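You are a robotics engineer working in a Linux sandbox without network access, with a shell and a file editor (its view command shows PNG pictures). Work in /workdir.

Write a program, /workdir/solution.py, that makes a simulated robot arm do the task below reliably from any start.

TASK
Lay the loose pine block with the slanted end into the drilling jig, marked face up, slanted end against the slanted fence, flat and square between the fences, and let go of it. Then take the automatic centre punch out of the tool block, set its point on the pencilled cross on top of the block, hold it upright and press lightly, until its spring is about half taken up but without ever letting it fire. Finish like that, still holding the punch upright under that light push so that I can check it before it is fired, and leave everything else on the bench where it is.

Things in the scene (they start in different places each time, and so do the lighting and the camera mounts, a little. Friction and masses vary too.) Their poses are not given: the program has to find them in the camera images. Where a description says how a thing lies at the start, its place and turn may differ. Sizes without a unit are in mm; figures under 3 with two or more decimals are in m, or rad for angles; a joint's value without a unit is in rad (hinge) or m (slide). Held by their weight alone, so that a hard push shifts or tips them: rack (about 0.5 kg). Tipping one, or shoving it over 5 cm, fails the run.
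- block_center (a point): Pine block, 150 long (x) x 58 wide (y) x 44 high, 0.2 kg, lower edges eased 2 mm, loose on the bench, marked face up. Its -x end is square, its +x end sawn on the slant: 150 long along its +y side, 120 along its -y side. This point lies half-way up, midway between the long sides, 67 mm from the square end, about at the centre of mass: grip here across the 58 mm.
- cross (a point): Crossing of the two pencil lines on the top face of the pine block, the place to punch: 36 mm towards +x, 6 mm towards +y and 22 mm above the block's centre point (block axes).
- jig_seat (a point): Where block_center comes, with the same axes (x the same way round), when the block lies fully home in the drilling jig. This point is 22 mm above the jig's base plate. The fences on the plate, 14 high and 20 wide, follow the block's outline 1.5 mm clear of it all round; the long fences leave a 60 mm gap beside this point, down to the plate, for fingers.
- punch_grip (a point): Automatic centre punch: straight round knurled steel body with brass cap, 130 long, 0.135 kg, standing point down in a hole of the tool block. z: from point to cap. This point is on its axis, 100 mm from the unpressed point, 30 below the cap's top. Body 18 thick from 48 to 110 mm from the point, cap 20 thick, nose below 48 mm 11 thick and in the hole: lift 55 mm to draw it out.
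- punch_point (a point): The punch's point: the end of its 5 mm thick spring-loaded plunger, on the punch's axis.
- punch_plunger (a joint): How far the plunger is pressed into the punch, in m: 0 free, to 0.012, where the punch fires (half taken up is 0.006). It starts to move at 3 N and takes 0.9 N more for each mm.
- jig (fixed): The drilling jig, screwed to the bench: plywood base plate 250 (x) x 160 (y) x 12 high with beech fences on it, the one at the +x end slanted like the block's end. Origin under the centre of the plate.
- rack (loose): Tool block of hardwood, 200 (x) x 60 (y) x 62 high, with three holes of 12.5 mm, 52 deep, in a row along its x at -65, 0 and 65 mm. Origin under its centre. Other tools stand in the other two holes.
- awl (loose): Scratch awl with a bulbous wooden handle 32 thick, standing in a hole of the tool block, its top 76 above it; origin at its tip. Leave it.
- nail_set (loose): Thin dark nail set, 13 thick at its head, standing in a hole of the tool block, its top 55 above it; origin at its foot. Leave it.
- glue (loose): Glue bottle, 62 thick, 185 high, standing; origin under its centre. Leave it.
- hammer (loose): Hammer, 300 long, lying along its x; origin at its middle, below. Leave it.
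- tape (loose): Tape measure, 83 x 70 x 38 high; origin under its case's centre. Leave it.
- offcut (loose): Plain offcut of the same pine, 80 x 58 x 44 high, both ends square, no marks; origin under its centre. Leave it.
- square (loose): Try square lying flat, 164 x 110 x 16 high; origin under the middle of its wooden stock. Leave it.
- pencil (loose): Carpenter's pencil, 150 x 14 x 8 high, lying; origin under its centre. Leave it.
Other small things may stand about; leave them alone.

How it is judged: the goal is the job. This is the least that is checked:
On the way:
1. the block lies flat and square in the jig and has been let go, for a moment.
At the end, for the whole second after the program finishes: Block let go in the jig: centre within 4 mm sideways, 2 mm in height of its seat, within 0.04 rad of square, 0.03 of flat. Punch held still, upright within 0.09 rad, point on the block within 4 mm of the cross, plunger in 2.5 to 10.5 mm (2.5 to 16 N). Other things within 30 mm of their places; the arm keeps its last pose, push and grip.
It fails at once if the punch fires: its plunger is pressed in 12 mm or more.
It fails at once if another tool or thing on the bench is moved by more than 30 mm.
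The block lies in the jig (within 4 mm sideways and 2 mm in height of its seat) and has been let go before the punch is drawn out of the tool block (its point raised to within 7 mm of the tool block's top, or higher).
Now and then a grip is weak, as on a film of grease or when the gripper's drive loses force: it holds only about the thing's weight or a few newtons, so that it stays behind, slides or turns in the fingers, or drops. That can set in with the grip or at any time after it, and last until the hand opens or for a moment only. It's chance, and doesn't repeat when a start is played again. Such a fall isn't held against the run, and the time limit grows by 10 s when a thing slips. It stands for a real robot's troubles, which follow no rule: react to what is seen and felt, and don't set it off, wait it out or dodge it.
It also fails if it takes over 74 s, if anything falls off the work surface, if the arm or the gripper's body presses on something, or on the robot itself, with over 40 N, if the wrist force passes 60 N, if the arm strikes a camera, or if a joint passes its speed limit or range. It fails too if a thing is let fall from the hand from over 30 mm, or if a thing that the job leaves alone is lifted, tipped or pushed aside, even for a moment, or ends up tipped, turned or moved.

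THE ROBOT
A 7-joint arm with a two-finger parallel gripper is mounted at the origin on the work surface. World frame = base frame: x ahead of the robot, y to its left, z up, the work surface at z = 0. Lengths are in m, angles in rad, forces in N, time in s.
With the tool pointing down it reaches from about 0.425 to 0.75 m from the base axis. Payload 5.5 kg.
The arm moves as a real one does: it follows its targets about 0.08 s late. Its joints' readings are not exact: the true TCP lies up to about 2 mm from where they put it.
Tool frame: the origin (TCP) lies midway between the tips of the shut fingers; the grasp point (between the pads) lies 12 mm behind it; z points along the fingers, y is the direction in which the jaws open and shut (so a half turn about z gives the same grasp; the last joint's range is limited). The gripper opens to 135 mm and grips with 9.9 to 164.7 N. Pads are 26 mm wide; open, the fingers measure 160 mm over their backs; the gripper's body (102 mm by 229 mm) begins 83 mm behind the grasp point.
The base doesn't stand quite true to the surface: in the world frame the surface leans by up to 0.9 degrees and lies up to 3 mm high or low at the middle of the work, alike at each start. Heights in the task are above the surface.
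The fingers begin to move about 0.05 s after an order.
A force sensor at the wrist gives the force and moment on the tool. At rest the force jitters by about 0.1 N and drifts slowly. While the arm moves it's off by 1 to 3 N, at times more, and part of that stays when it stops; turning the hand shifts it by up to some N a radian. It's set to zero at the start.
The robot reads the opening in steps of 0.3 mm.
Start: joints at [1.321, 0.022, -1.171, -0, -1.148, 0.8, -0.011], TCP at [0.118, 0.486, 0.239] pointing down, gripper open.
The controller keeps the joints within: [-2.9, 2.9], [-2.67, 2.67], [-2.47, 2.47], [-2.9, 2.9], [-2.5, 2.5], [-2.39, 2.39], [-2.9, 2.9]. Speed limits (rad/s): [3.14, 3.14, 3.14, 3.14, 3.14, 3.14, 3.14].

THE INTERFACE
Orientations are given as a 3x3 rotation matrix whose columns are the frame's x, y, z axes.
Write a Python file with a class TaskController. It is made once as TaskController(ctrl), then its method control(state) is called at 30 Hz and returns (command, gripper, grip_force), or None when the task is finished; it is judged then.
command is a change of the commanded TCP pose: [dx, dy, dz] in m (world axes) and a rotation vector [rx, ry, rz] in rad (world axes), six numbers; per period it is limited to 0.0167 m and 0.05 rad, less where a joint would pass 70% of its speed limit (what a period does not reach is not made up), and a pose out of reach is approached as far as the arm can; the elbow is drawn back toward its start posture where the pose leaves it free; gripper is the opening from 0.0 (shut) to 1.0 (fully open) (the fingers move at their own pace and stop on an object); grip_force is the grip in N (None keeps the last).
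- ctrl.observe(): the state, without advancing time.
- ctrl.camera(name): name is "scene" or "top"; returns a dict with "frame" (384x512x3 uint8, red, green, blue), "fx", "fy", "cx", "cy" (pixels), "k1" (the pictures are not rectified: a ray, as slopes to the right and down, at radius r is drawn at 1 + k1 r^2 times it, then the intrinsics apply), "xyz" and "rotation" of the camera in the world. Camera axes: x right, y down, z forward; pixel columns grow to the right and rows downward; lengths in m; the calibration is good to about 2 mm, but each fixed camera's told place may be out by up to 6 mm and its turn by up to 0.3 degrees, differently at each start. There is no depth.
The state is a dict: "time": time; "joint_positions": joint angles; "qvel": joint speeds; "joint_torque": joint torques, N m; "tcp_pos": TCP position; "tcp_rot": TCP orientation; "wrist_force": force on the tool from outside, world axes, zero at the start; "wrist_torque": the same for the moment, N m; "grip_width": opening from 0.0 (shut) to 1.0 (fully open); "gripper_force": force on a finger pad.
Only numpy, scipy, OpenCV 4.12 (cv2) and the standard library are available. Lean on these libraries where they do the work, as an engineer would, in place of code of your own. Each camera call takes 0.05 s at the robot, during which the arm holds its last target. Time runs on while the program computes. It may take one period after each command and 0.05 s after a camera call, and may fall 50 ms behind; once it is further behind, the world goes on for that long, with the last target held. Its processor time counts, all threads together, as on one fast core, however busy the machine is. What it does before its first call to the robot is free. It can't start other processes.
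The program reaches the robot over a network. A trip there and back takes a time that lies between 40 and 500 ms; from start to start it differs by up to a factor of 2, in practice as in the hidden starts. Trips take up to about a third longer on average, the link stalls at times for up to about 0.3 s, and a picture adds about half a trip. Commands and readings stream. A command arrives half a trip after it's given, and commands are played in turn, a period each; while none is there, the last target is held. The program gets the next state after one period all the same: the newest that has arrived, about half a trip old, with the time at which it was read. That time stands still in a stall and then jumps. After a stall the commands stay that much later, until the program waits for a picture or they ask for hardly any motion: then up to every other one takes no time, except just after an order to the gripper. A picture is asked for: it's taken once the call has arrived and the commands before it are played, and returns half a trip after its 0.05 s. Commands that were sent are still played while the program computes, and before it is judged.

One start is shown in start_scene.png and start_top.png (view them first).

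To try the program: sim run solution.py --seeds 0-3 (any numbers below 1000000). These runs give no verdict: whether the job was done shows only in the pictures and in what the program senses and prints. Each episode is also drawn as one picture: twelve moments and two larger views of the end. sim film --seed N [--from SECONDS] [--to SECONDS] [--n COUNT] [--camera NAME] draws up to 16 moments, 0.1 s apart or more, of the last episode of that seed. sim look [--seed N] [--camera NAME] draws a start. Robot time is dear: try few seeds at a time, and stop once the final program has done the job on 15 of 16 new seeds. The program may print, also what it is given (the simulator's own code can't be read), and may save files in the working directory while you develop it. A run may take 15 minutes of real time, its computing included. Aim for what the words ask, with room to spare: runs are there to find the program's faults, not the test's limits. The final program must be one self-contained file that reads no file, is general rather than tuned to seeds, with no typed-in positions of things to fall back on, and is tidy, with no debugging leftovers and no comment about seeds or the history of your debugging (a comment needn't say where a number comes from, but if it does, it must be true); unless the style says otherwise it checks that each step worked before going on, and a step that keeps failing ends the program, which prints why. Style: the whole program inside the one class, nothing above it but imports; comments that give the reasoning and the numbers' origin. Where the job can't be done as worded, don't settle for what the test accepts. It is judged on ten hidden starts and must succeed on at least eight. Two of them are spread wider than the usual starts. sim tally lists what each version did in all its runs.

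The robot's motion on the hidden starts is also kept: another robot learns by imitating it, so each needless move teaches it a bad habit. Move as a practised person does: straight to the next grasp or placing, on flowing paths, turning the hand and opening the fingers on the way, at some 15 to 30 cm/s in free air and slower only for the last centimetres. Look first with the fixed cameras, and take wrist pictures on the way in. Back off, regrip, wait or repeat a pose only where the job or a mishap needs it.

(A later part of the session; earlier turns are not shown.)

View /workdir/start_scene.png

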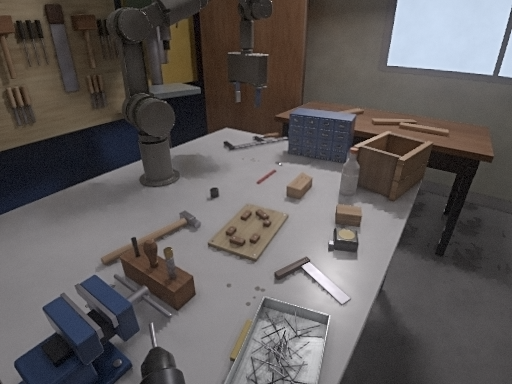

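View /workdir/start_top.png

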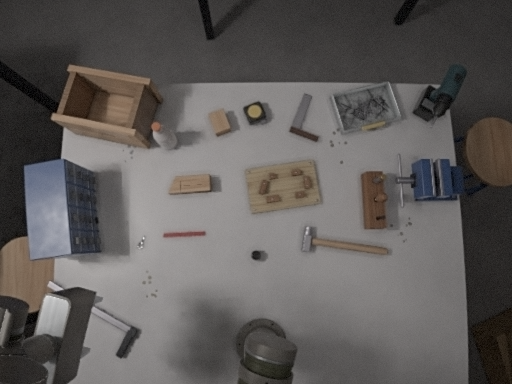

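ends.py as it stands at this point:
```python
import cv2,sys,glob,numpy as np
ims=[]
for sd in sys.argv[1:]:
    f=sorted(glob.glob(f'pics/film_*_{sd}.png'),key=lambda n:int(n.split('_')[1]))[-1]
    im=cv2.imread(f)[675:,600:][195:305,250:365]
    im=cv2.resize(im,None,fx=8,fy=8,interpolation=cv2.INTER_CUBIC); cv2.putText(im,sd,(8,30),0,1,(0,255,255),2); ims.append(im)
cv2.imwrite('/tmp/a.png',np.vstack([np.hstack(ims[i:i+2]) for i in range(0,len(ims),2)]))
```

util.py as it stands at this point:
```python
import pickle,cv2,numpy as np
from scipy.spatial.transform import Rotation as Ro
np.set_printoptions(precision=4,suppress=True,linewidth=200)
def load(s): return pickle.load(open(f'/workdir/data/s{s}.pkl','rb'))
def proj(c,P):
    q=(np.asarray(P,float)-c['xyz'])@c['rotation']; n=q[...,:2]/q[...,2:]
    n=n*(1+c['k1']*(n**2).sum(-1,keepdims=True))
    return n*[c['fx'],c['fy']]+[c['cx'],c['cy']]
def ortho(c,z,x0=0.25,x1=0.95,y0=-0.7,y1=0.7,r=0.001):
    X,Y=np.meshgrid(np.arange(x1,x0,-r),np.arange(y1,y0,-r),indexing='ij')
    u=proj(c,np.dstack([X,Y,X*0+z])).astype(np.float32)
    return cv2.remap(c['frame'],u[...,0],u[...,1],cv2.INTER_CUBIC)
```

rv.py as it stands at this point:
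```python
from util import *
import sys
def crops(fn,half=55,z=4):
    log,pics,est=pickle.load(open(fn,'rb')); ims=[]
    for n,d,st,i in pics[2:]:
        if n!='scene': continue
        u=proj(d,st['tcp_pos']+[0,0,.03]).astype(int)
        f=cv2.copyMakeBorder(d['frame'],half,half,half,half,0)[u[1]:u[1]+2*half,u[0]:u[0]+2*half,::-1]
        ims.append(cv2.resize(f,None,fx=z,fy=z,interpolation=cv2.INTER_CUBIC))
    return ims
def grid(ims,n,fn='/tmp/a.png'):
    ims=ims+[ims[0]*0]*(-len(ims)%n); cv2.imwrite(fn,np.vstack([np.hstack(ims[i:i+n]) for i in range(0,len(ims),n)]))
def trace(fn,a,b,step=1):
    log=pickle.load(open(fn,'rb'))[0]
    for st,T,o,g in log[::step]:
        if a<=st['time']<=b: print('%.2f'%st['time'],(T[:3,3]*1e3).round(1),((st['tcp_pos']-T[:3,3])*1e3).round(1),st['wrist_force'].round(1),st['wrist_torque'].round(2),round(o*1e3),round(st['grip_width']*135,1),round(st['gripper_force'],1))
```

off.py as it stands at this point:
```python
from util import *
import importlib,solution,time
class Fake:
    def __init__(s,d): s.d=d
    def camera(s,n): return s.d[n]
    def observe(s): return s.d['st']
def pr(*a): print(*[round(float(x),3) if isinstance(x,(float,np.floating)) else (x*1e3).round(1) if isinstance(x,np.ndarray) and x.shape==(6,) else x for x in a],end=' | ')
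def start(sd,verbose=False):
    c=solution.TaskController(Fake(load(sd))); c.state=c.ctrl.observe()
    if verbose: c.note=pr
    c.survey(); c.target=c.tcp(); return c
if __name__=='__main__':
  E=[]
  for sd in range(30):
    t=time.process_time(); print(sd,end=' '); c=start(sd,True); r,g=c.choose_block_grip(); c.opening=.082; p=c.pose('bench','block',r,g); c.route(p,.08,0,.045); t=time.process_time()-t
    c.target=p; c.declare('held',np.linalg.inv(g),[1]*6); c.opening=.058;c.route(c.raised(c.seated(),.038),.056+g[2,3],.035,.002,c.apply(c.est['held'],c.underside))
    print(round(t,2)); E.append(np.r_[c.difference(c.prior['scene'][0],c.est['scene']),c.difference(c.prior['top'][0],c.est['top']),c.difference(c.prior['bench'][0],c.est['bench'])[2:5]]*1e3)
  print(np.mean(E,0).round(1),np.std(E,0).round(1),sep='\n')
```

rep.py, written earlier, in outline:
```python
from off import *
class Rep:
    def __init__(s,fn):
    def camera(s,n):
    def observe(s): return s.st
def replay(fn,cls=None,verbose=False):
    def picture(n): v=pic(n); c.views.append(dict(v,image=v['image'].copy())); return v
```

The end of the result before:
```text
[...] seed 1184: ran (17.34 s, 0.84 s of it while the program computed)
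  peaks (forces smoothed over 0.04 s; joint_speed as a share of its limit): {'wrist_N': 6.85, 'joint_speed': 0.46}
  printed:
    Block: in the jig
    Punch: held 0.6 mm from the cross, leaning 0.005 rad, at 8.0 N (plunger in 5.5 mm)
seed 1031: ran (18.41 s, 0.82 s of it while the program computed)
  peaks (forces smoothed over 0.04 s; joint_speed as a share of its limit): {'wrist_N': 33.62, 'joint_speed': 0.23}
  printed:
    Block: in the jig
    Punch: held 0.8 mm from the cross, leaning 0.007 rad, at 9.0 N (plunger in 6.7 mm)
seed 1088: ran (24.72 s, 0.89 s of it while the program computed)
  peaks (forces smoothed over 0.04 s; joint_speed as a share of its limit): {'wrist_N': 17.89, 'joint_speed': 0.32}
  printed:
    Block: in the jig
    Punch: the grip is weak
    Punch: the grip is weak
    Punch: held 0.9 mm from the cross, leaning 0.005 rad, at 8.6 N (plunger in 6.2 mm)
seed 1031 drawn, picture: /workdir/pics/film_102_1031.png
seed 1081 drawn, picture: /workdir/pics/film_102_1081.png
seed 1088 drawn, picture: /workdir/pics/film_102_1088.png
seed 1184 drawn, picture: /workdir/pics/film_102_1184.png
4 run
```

```bash
cd /workdir && sim film --seed 1088 --from 10 --to 20.5 --n 16 --camera scene; sim tally | tail -2; python3 ends.py 1081 1184 1031 1088
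```

View /tmp/a.png

```text
picture: /workdir/pics/part_13_1088.png
version 22, dev.py: 4 runs, on seeds 1068,1089,1126,1191; peak wrist force 41 N, highest fall 0 mm, largest shift of a thing to be left alone 6 mm
version 23, solution.py as it stands: 4 runs, on seeds 1031,1081,1088,1184; peak wrist force 34 N, highest fall 0 mm, largest shift of a thing to be left alone 1 mm
```

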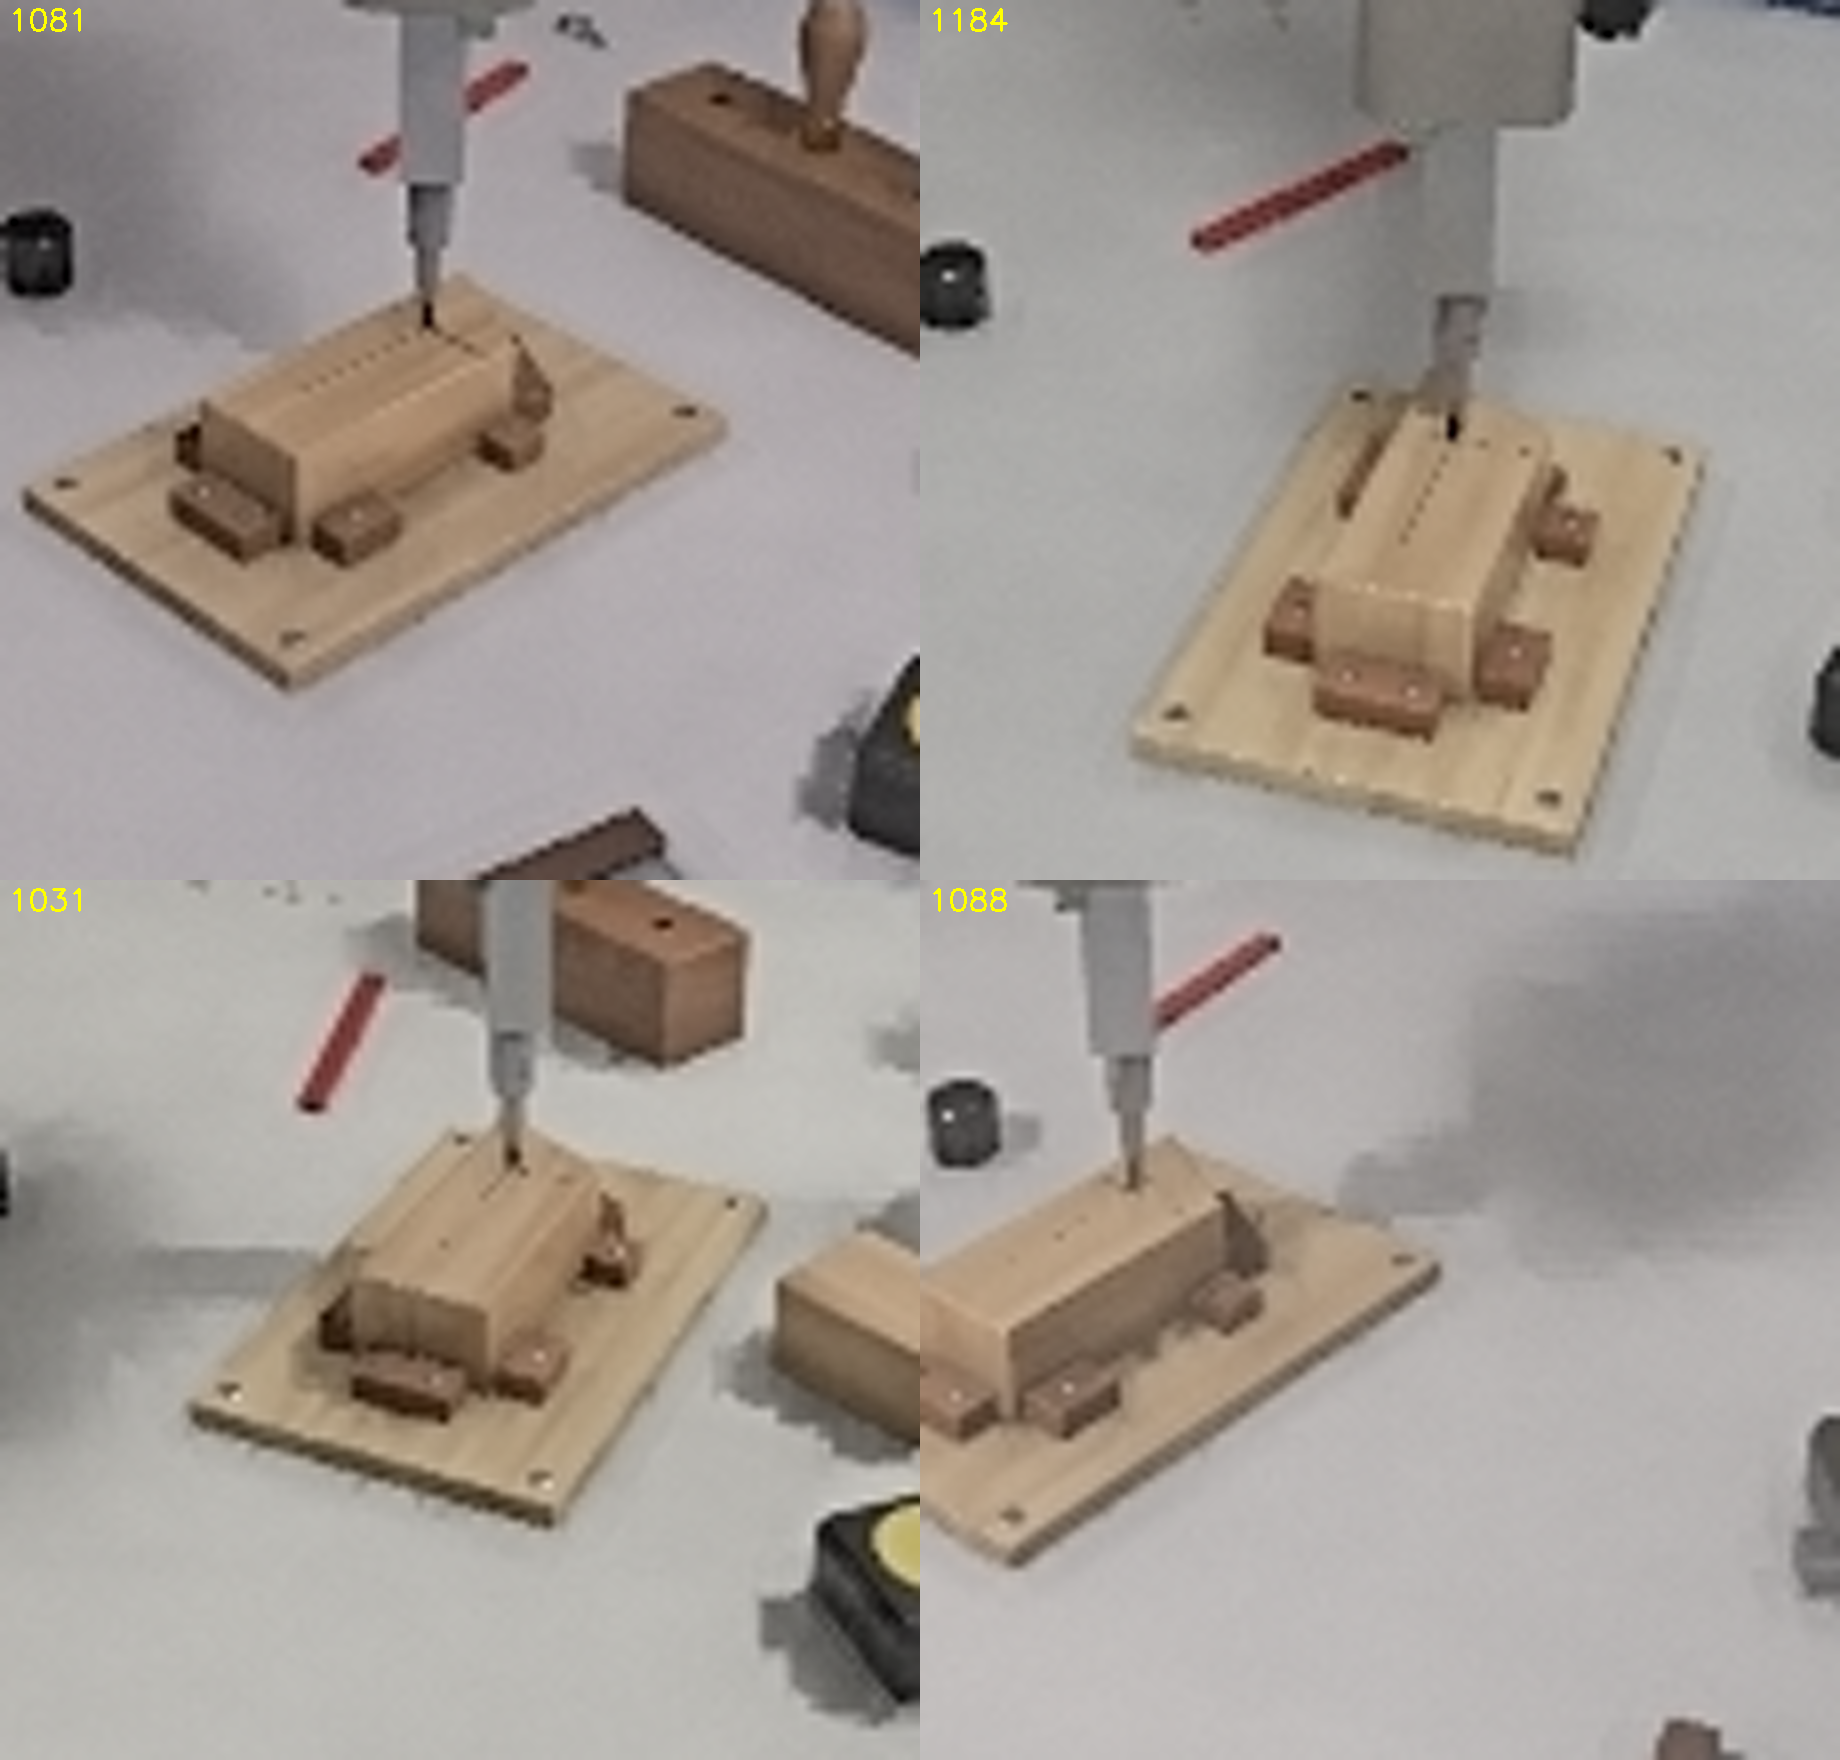

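```bash
cd /workdir && cat > t34.py <<'E'
from util import *
from rv import grid,trace
ims=[]
for f in('k1191','k1089','k1126','k1068'):
    log,pics,est=pickle.load(open(f'data/{f}.pkl','rb')); a=pics[1][1]['frame'].astype(float); b=pics[-1][1]['frame'].astype(float)
    g=lambda x:cv2.cvtColor(np.float32(x),cv2.COLOR_RGB2GRAY)
    ims.append(cv2.resize(np.uint8(np.clip(128+3*(g(a)-g(b)),0,255))[90:340,80:460],None,fx=2.4,fy=2.4))
grid(ims,2)
trace('data/k1191.pkl',13.8,18.6,3)
E
python3 t34.py
```

View /tmp/a.png

View /workdir/pics/part_13_1088.png

```text
13.88 [374.  424.6  95.3] [ -0.9 -29.9   4.3] [1.1 0.4 0.6] [ 0.09 -0.    0.  ] 42 41.9 0.0
13.98 [374.  424.6  95.3] [-1.7 -8.   3.8] [-0.4  2.2 -0.3] [0.22 0.01 0.01] 0 41.9 0.0
14.08 [374.  424.6  95.3] [-2.1  0.3  3. ] [-0.7  1.  -0.4] [ 0.15  0.02 -0.01] 0 41.9 0.0
14.18 [374.  424.6  95.3] [-1.4  0.8  2.1] [-0.4  0.2 -0.6] [ 0.01 -0.   -0.01] 0 38.8 0.0
14.28 [374.  424.6  95.3] [-0.6  0.2  1.5] [0.9 0.1 0.5] [ 0.03 -0.07  0.  ] 0 21.9 0.1
14.38 [374.  424.6  96.8] [-0.3  0.2 -0.2] [-2.9  0.7  3.9] [ 0.21  0.81 -0.02] 0 17.8 60.0
14.48 [373.9 424.8 105.7] [-0.1  0.3 -9.1] [ 1.4 -0.2  0.5] [ 0.06  0.02 -0.  ] 0 17.8 60.3
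14.57 [373.8 424.9 120.2] [ -0.  -0. -24.] [-0.2  0.1  1.9] [ 0.05 -0.04  0.  ] 0 18.1 17.8
14.68 [373.7 425.  125.5] [  0.7   0.6 -27.1] [ 0.3  0.7 -3.2] [ 0.01 -0.01  0.  ] 0 18.4 17.4
14.78 [373.8 425.  124.2] [  1.5   1.5 -17.5] [-0.2  0.6 -3.3] [ 0.07 -0.03 -0.  ] 0 18.4 17.3
14.88 [373.8 425.  121.4] [ 0.5  1.1 -2.1] [-0.5 -0.9 -0. ] [ 0.02  0.03 -0.  ] 0 18.4 17.3
14.97 [373.7 424.8 118.6] [0.5 0.8 4.5] [ 0.9  0.3 -1.1] [ 0.08 -0.04  0.01] 0 18.4 17.3
15.08 [373.6 424.7 116.3] [0.7 0.6 7.4] [-0.1  0.1 -1.6] [ 0.03  0.   -0.  ] 0 18.4 17.3
15.18 [373.6 424.7 116.2] [0.3 0.2 7.4] [ 0.7  1.  -0.3] [ 0.07 -0.04  0.  ] 0 18.4 17.3
15.28 [373.9 425.  113.4] [-0.4 -0.5  7. ] [ 0.4 -0.6 -1.9] [ 0.06 -0.02  0.  ] 0 18.4 17.3
15.38 [374.  425.1 110.6] [-0.5 -0.7  7.3] [ 0.  -0.6 -1.7] [ 0.03  0.04 -0.01] 0 18.4 17.3
15.48 [374.1 425.1 108.9] [-0.5 -0.6  7.4] [ 0.7 -0.  -1.7] [0.04 0.01 0.  ] 0 18.4 17.3
15.57 [374.1 425.1 106.6] [-0.6 -0.7  7.4] [-0.1 -0.5 -1.5] [0.04 0.   0.01] 0 18.4 17.3
15.67 [374.2 425.1 105.3] [-0.9 -0.9  6.7] [-0.1 -0.6 -1.3] [ 0.05 -0.    0.01] 0 18.4 17.3
15.78 [374.2 425.  103.6] [-0.5 -0.4  6.3] [-0.   0.2 -1.6] [0.02 0.03 0.01] 0 18.4 17.3
15.88 [373.9 424.7 102.5] [0.3 0.6 5.8] [ 0.6  0.3 -0.5] [ 0.02  0.01 -0.01] 0 18.4 17.3
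15.98 [373.7 424.3 101.5] [0.8 1.2 5.4] [-0.3  0.7 -1.1] [ 0.    0.04 -0.01] 0 18.4 17.3
16.08 [373.7 424.2 100.3] [0.6 1.1 5. ] [-0.2 -0.6 -2. ] [-0.01  0.02 -0.  ] 0 18.4 17.3
16.18 [373.8 424.4  99.2] [0.2 0.6 4.4] [ 0.  -0.1 -2. ] [0.02 0.03 0.01] 0 18.4 17.3
16.27 [374.  424.5  97.9] [-0.4  0.1  3.8] [ 0.1  0.2 -1.3] [ 0.02  0.01 -0.  ] 0 18.4 17.3
16.38 [374.2 424.7  96.7] [-0.5 -0.1  3.5] [-0.1  0.3 -1.9] [0.   0.02 0.  ] 0 18.4 17.3
16.48 [374.  424.5  95.5] [0.  0.6 3.2] [ 0.6  0.3 -1.7] [ 0.04  0.02 -0.02] 0 18.4 17.3
16.57 [374.  424.3  94.3] [0.2 0.8 3.2] [-0.   0.2 -1.9] [0.01 0.01 0.01] 0 18.4 17.3
16.68 [373.9 424.3  93.1] [0.2 0.9 3.3] [-0.7  0.4  1.8] [ 0.07  0.03 -0.01] 0 18.4 17.3
16.77 [374.  424.2  91.9] [0.1 0.9 3.4] [-0.1  0.   1.8] [ 0.05  0.03 -0.  ] 0 18.4 17.3
16.88 [374.  424.2  90.7] [-0.   0.7  3.3] [0.5 0.5 1.5] [ 0.03 -0.02  0.01] 0 18.4 17.3
16.98 [374.1 424.3  89.5] [-0.2  0.7  3.8] [0.4 0.2 1.4] [ 0.02 -0.03  0.  ] 0 18.4 17.3
17.08 [374.1 424.3  88.3] [-0.1  0.6  4.2] [-0.   0.1  1.4] [ 0.01 -0.   -0.01] 0 18.4 17.3
17.18 [374.1 424.3  88.3] [-0.2  0.6  2.8] [0.5 0.5 1.4] [ 0.01 -0.05 -0.  ] 42 18.4 17.3
17.25 [374.1 424.3  88.3] [-0.2  0.6  1.7] [ 0.5 -0.3  1.7] [-0.01 -0.05 -0.  ] 42 18.4 17.3
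17.38 [374.1 424.3  88.5] [-0.   0.2  0.2] [ 0.1 -0.2 -0. ] [0.01 0.02 0.01] 42 23.8 0.0
17.48 [374.  424.4  91.8] [ 0.2 -0.1 -3.2] [ 0.1  0.1 -0.4] [0.02 0.02 0.01] 42 38.5 0.0
17.58 [374.  424.6  95.2] [ 0.4 -0.3 -6.6] [ 0.1 -0.2 -0.3] [0.02 0.01 0.  ] 42 41.6 0.0
17.68 [374.  424.6  95.3] [ 0.4 -0.4 -6.7] [ 0.  -0.1 -0.1] [0.02 0.02 0.  ] 0 41.9 0.0
17.77 [374.  424.6  95.3] [ 0.8  0.1 -6.1] [-0.6 -0.8 -0.8] [-0.03  0.07  0.  ] 0 41.9 0.0
17.88 [374.  424.6  95.3] [ 1.8  1.3 -3.3] [ 0.2  0.7 -0.1] [ 0.02  0.01 -0.  ] 0 41.3 0.0
17.98 [374.  424.6  95.3] [ 1.7  1.1 -2.1] [ 0.2  0.5 -0.5] [ 0.05 -0.02  0.  ] 0 25.0 0.0
18.08 [374.  424.6  96.8] [ 1.1  0.4 -3. ] [-0.8  0.7 -1.5] [0.23 0.13 0.01] 0 17.8 60.0
18.18 [373.9 424.8 105.7] [  1.    0.2 -11.5] [-0.1  1.  -1.9] [ 0.29  0.07 -0.  ] 0 17.8 60.0
18.28 [373.8 425.  121.9] [  1.   -0.3 -27.2] [-0.1  0.6 -2.2] [ 0.3   0.04 -0.  ] 0 17.8 60.0
18.38 [373.6 425.2 139.7] [  0.9  -0.8 -41.7] [ 0.1  1.5 -3. ] [ 0.34 -0.08  0.01] 0 17.8 60.0
18.48 [373.5 425.4 155.9] [  0.7  -1.3 -46.8] [ 0.2  2.5 -1.8] [ 0.26 -0.12  0.  ] 0 17.8 60.0
18.58 [374.2 422.3 164.9] [  0.1   1.8 -37.6] [-0.5 -0.5 -0.5] [0.02 0.01 0.  ] 0 17.8 60.0
```

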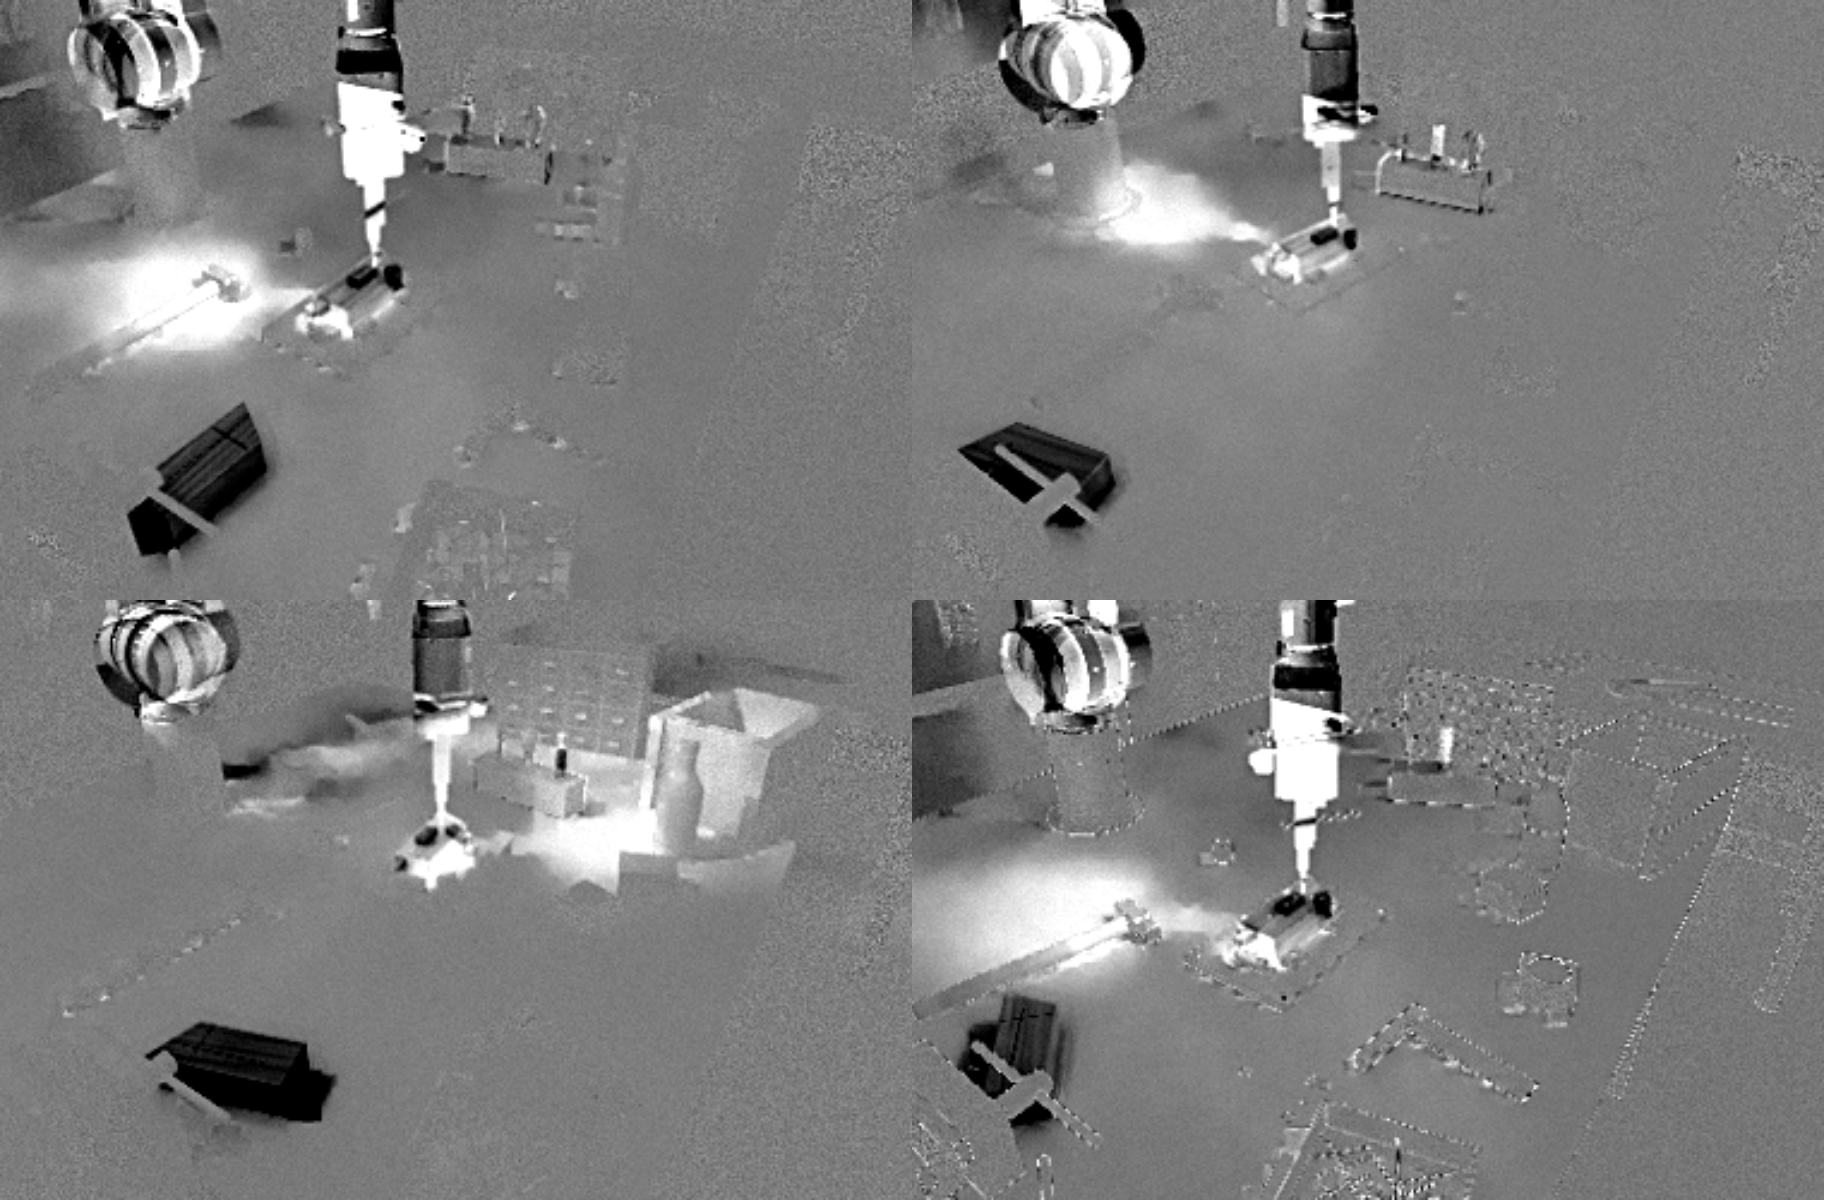

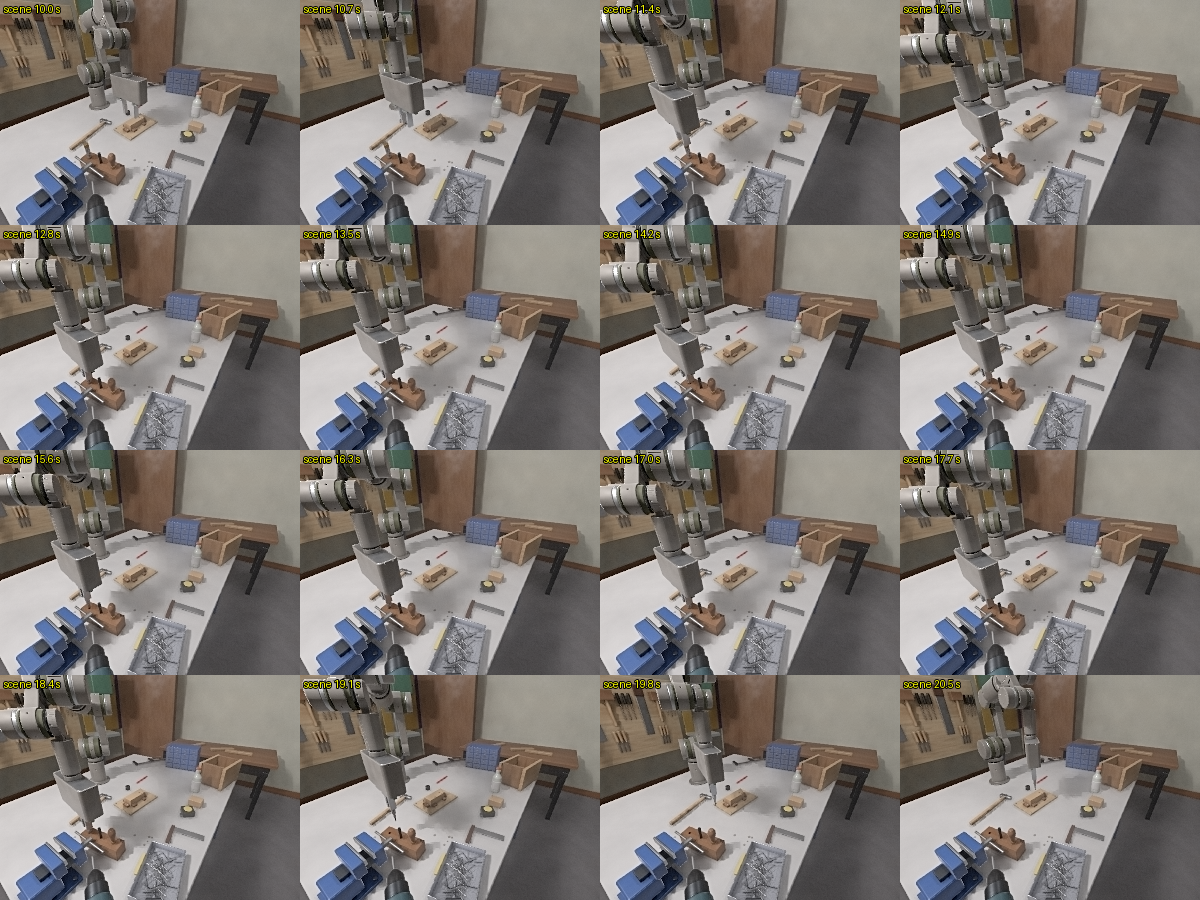

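```bash
cd /workdir && cat > t35.py <<'E'
from off import *
from rep import Rep
import sys,io,contextlib,multiprocessing as mp,copy
def one(fn):
    r=Rep(f'data/{fn}.pkl'); allp=r.pics; use=[2,4] if fn in('g107','i20') else [2,3]; r.pics=[r.pics[i] for i in [0,1]+use]
    c=solution.TaskController(r); c.state=r.log[0][0]
    c.survey(); B=c.pose('bench','block')
    st=r.pics[2][2]; at=c.apply(np.linalg.inv(B),st['tcp_pos'])
    grip=c.frame((round(at[0]/.012)*.012,0,at[2].round(3)),(0,0,0 if st['tcp_rot'][:,0]@B[:3,0]>0 else np.pi))@c.down
    c.declare("held", np.linalg.inv(grip), [0.01, 0.0002, 0.005, 0.003, 0.02, 0.003]); c.declare("slip", np.eye(4), [0] * 6)
    c.see_block_gripped(at[1]); e=c.see_block_carried()
    c.state=[l[0] for l in r.log if l[0]['time']>r.pics[3][2]['time'] and l[2]>0][0]; T=c.tcp()
    G=[l for l in r.log if l[3]==60 and l[2]==0 and l[0]['gripper_force']>3]
    if not G or 'punch' not in r.est: return None
    c.state=G[0][0]; G=c.tcp(); tip=r.est['punch'][0,3]
    def err(): return c.apply(np.linalg.inv(G),c.pose('bench','rack',c.frame((c.hole,0,.098)))[:3,3])[:2]*1e3
    out=[fn,'true x %.1f'%(tip*1e3),'seat',(c.difference(c.seat(),c.pose(T,e,'held','slip'))[:3]*1e3).round(1),'est',err().round(1)]
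    for sp in(.001,.0005):
        est=copy.deepcopy(c.est); ties=list(c.ties)
        c.ties.append(([T,e,'held','slip'],['bench','jig',c.frame(c.SEAT)],np.zeros((2,3)),c.seat()[:3,:2].T,sp)); c.solve()
        out+=['|',err().round(1),(c.difference(c.seat(),c.pose(T,e,'held','slip'))[:2]*1e3).round(1)]; c.est=est; c.ties=ties
    return out
def q(f):
    with contextlib.redirect_stdout(io.StringIO()): return one(f)
with mp.Pool(4) as p:
    for o in p.map(q,['k1191','k1089','k1126','k1068','j8','j214','h8','h12','h4','h17','i26']):
        if o: print(*o)
E
OMP_NUM_THREADS=1 python3 t35.py; python3 -c "
from rv import *
trace('data/k1089.pkl',22.3,23.3,2)"
```

```text
k1191 true x 3.5 seat [ 0.2 -3.1  2. ] est [ 0.2 -0.4] | [ 0.4 -1.1] [ 0.5 -2.1] | [ 0.4 -1.5] [ 0.4 -1.1]
k1089 true x -3.1 seat [-3.1 -5.6  3.6] est [-1.7  0.3] | [-3.9  2.9] [-0.8 -2.6] | [-4.7  4. ] [-0.2 -1.1]
k1126 true x 0.6 seat [ 0.  -0.1  0.2] est [-0.3 -0.2] | [-0.5  0. ] [ 0.1 -0. ] | [-0.5  0. ] [ 0. -0.]
k1068 true x -1.6 seat [-0.1 -0.4  1.9] est [-0.5  0.1] | [-0.4  0.1] [-0.1 -0.3] | [-0.5  0.2] [-0.  -0.1]
j8 true x -0.1 seat [ 0.2 -0.2 -0.1] est [0.3 0. ] | [0.3 0.1] [ 0.1 -0.1] | [0.2 0.1] [ 0.1 -0.1]
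j214 true x 0.5 seat [0.4 0.  3. ] est [0.3 0.4] | [0.2 0.5] [ 0.1 -0. ] | [0.1 0.5] [ 0. -0.]
h8 true x 0.0 seat [ 0.2 -0.1 -0.2] est [-0.5  0.6] | [-0.6  0.7] [ 0.1 -0.1] | [-0.6  0.7] [ 0. -0.]
h12 true x 0.0 seat [-0.8 -0.6  2.2] est [-0.3 -0.7] | [-0.2 -0.8] [-0.3 -0.4] | [-0.4 -0.7] [-0.1 -0.2]
h4 true x 0.0 seat [ 0.7 -0.1  0.6] est [-0.1  0. ] | [-0.2  0.1] [ 0.4 -0.3] | [-0.3  0.1] [ 0.2 -0.2]
h17 true x 0.0 seat [-0.1 -0.1  1.1] est [0.3 0. ] | [ 0.4 -0. ] [-0. -0.] | [ 0.4 -0. ] [-0. -0.]
i26 true x 1.0 seat [ 0.5 -0.2  0.3] est [-0.4 -0.3] | [-0.2 -0.4] [ 0.3 -0.2] | [-0.2 -0.4] [ 0.1 -0.1]
22.32 [477.2 406.5  96.2] [-1.2  1.  12.9] [-1.5  1.7 -1.4] [0.07 0.   0.04] 0 41.9 0.0
22.38 [477.2 406.5  96.2] [-1.1  1.1  5.6] [-1.3  1.4 -1.6] [0.09 0.   0.02] 0 41.9 0.0
22.45 [477.2 406.5  96.2] [-0.9  0.9  2.3] [-1.4  1.3 -0.8] [0.07 0.01 0.03] 0 41.9 0.0
22.52 [477.2 406.5  96.2] [-0.3  0.5  1.6] [-0.7  1.1  0.1] [0.07 0.   0.02] 0 39.7 0.0
22.58 [477.2 406.5  96.2] [0.  0.5 1.5] [-0.5  1.   1.1] [ 0.04 -0.15  0.02] 0 29.4 0.5
22.65 [477.2 406.5  96.3] [0.8 0.6 1.4] [ 5.4  0.5 -0.3] [ 0.21 -0.27 -0.02] 0 17.8 62.5
22.72 [477.2 406.5  97.7] [ 0.6  0.6 -0.2] [-1.   0.5 -1. ] [0.02 0.09 0.02] 0 17.8 60.0
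22.78 [477.2 406.6 102.6] [ 0.6  0.6 -5.1] [-1.5  1.1 -1.1] [0.13 0.12 0.02] 0 17.8 60.0
22.85 [477.1 406.7 111.5] [  0.8   0.4 -14. ] [-0.   0.7 -1. ] [ 0.03 -0.03  0.03] 0 17.8 60.0
22.92 [477.  406.9 122.8] [  0.8   0.3 -25.5] [ 0.4  1.3 -0.3] [ 0.14 -0.09  0.03] 0 17.8 60.0
22.98 [476.9 407.  134.7] [  0.8   0.  -37.7] [-0.2  1.   3.9] [ 0.05 -0.04  0.03] 0 17.8 60.0
23.05 [476.8 407.2 146.4] [  0.9  -0.1 -49.5] [-0.2  1.   4.5] [ 0.03 -0.05  0.03] 0 17.8 60.0
23.12 [476.7 407.3 156.8] [  1.   -0.2 -59.9] [-0.2  0.8  4.3] [ 0.04 -0.03  0.03] 0 17.8 60.0
23.18 [476.6 406.6 163.8] [  1.6   0.9 -66. ] [-2.8  0.3 -3.7] [0.   0.47 0.02] 0 17.8 60.0
23.25 [476.2 403.6 166.8] [  2.3   4.1 -62.9] [-2.   0.5 -2.9] [0.14 0.   0.03] 0 17.8 60.0
```

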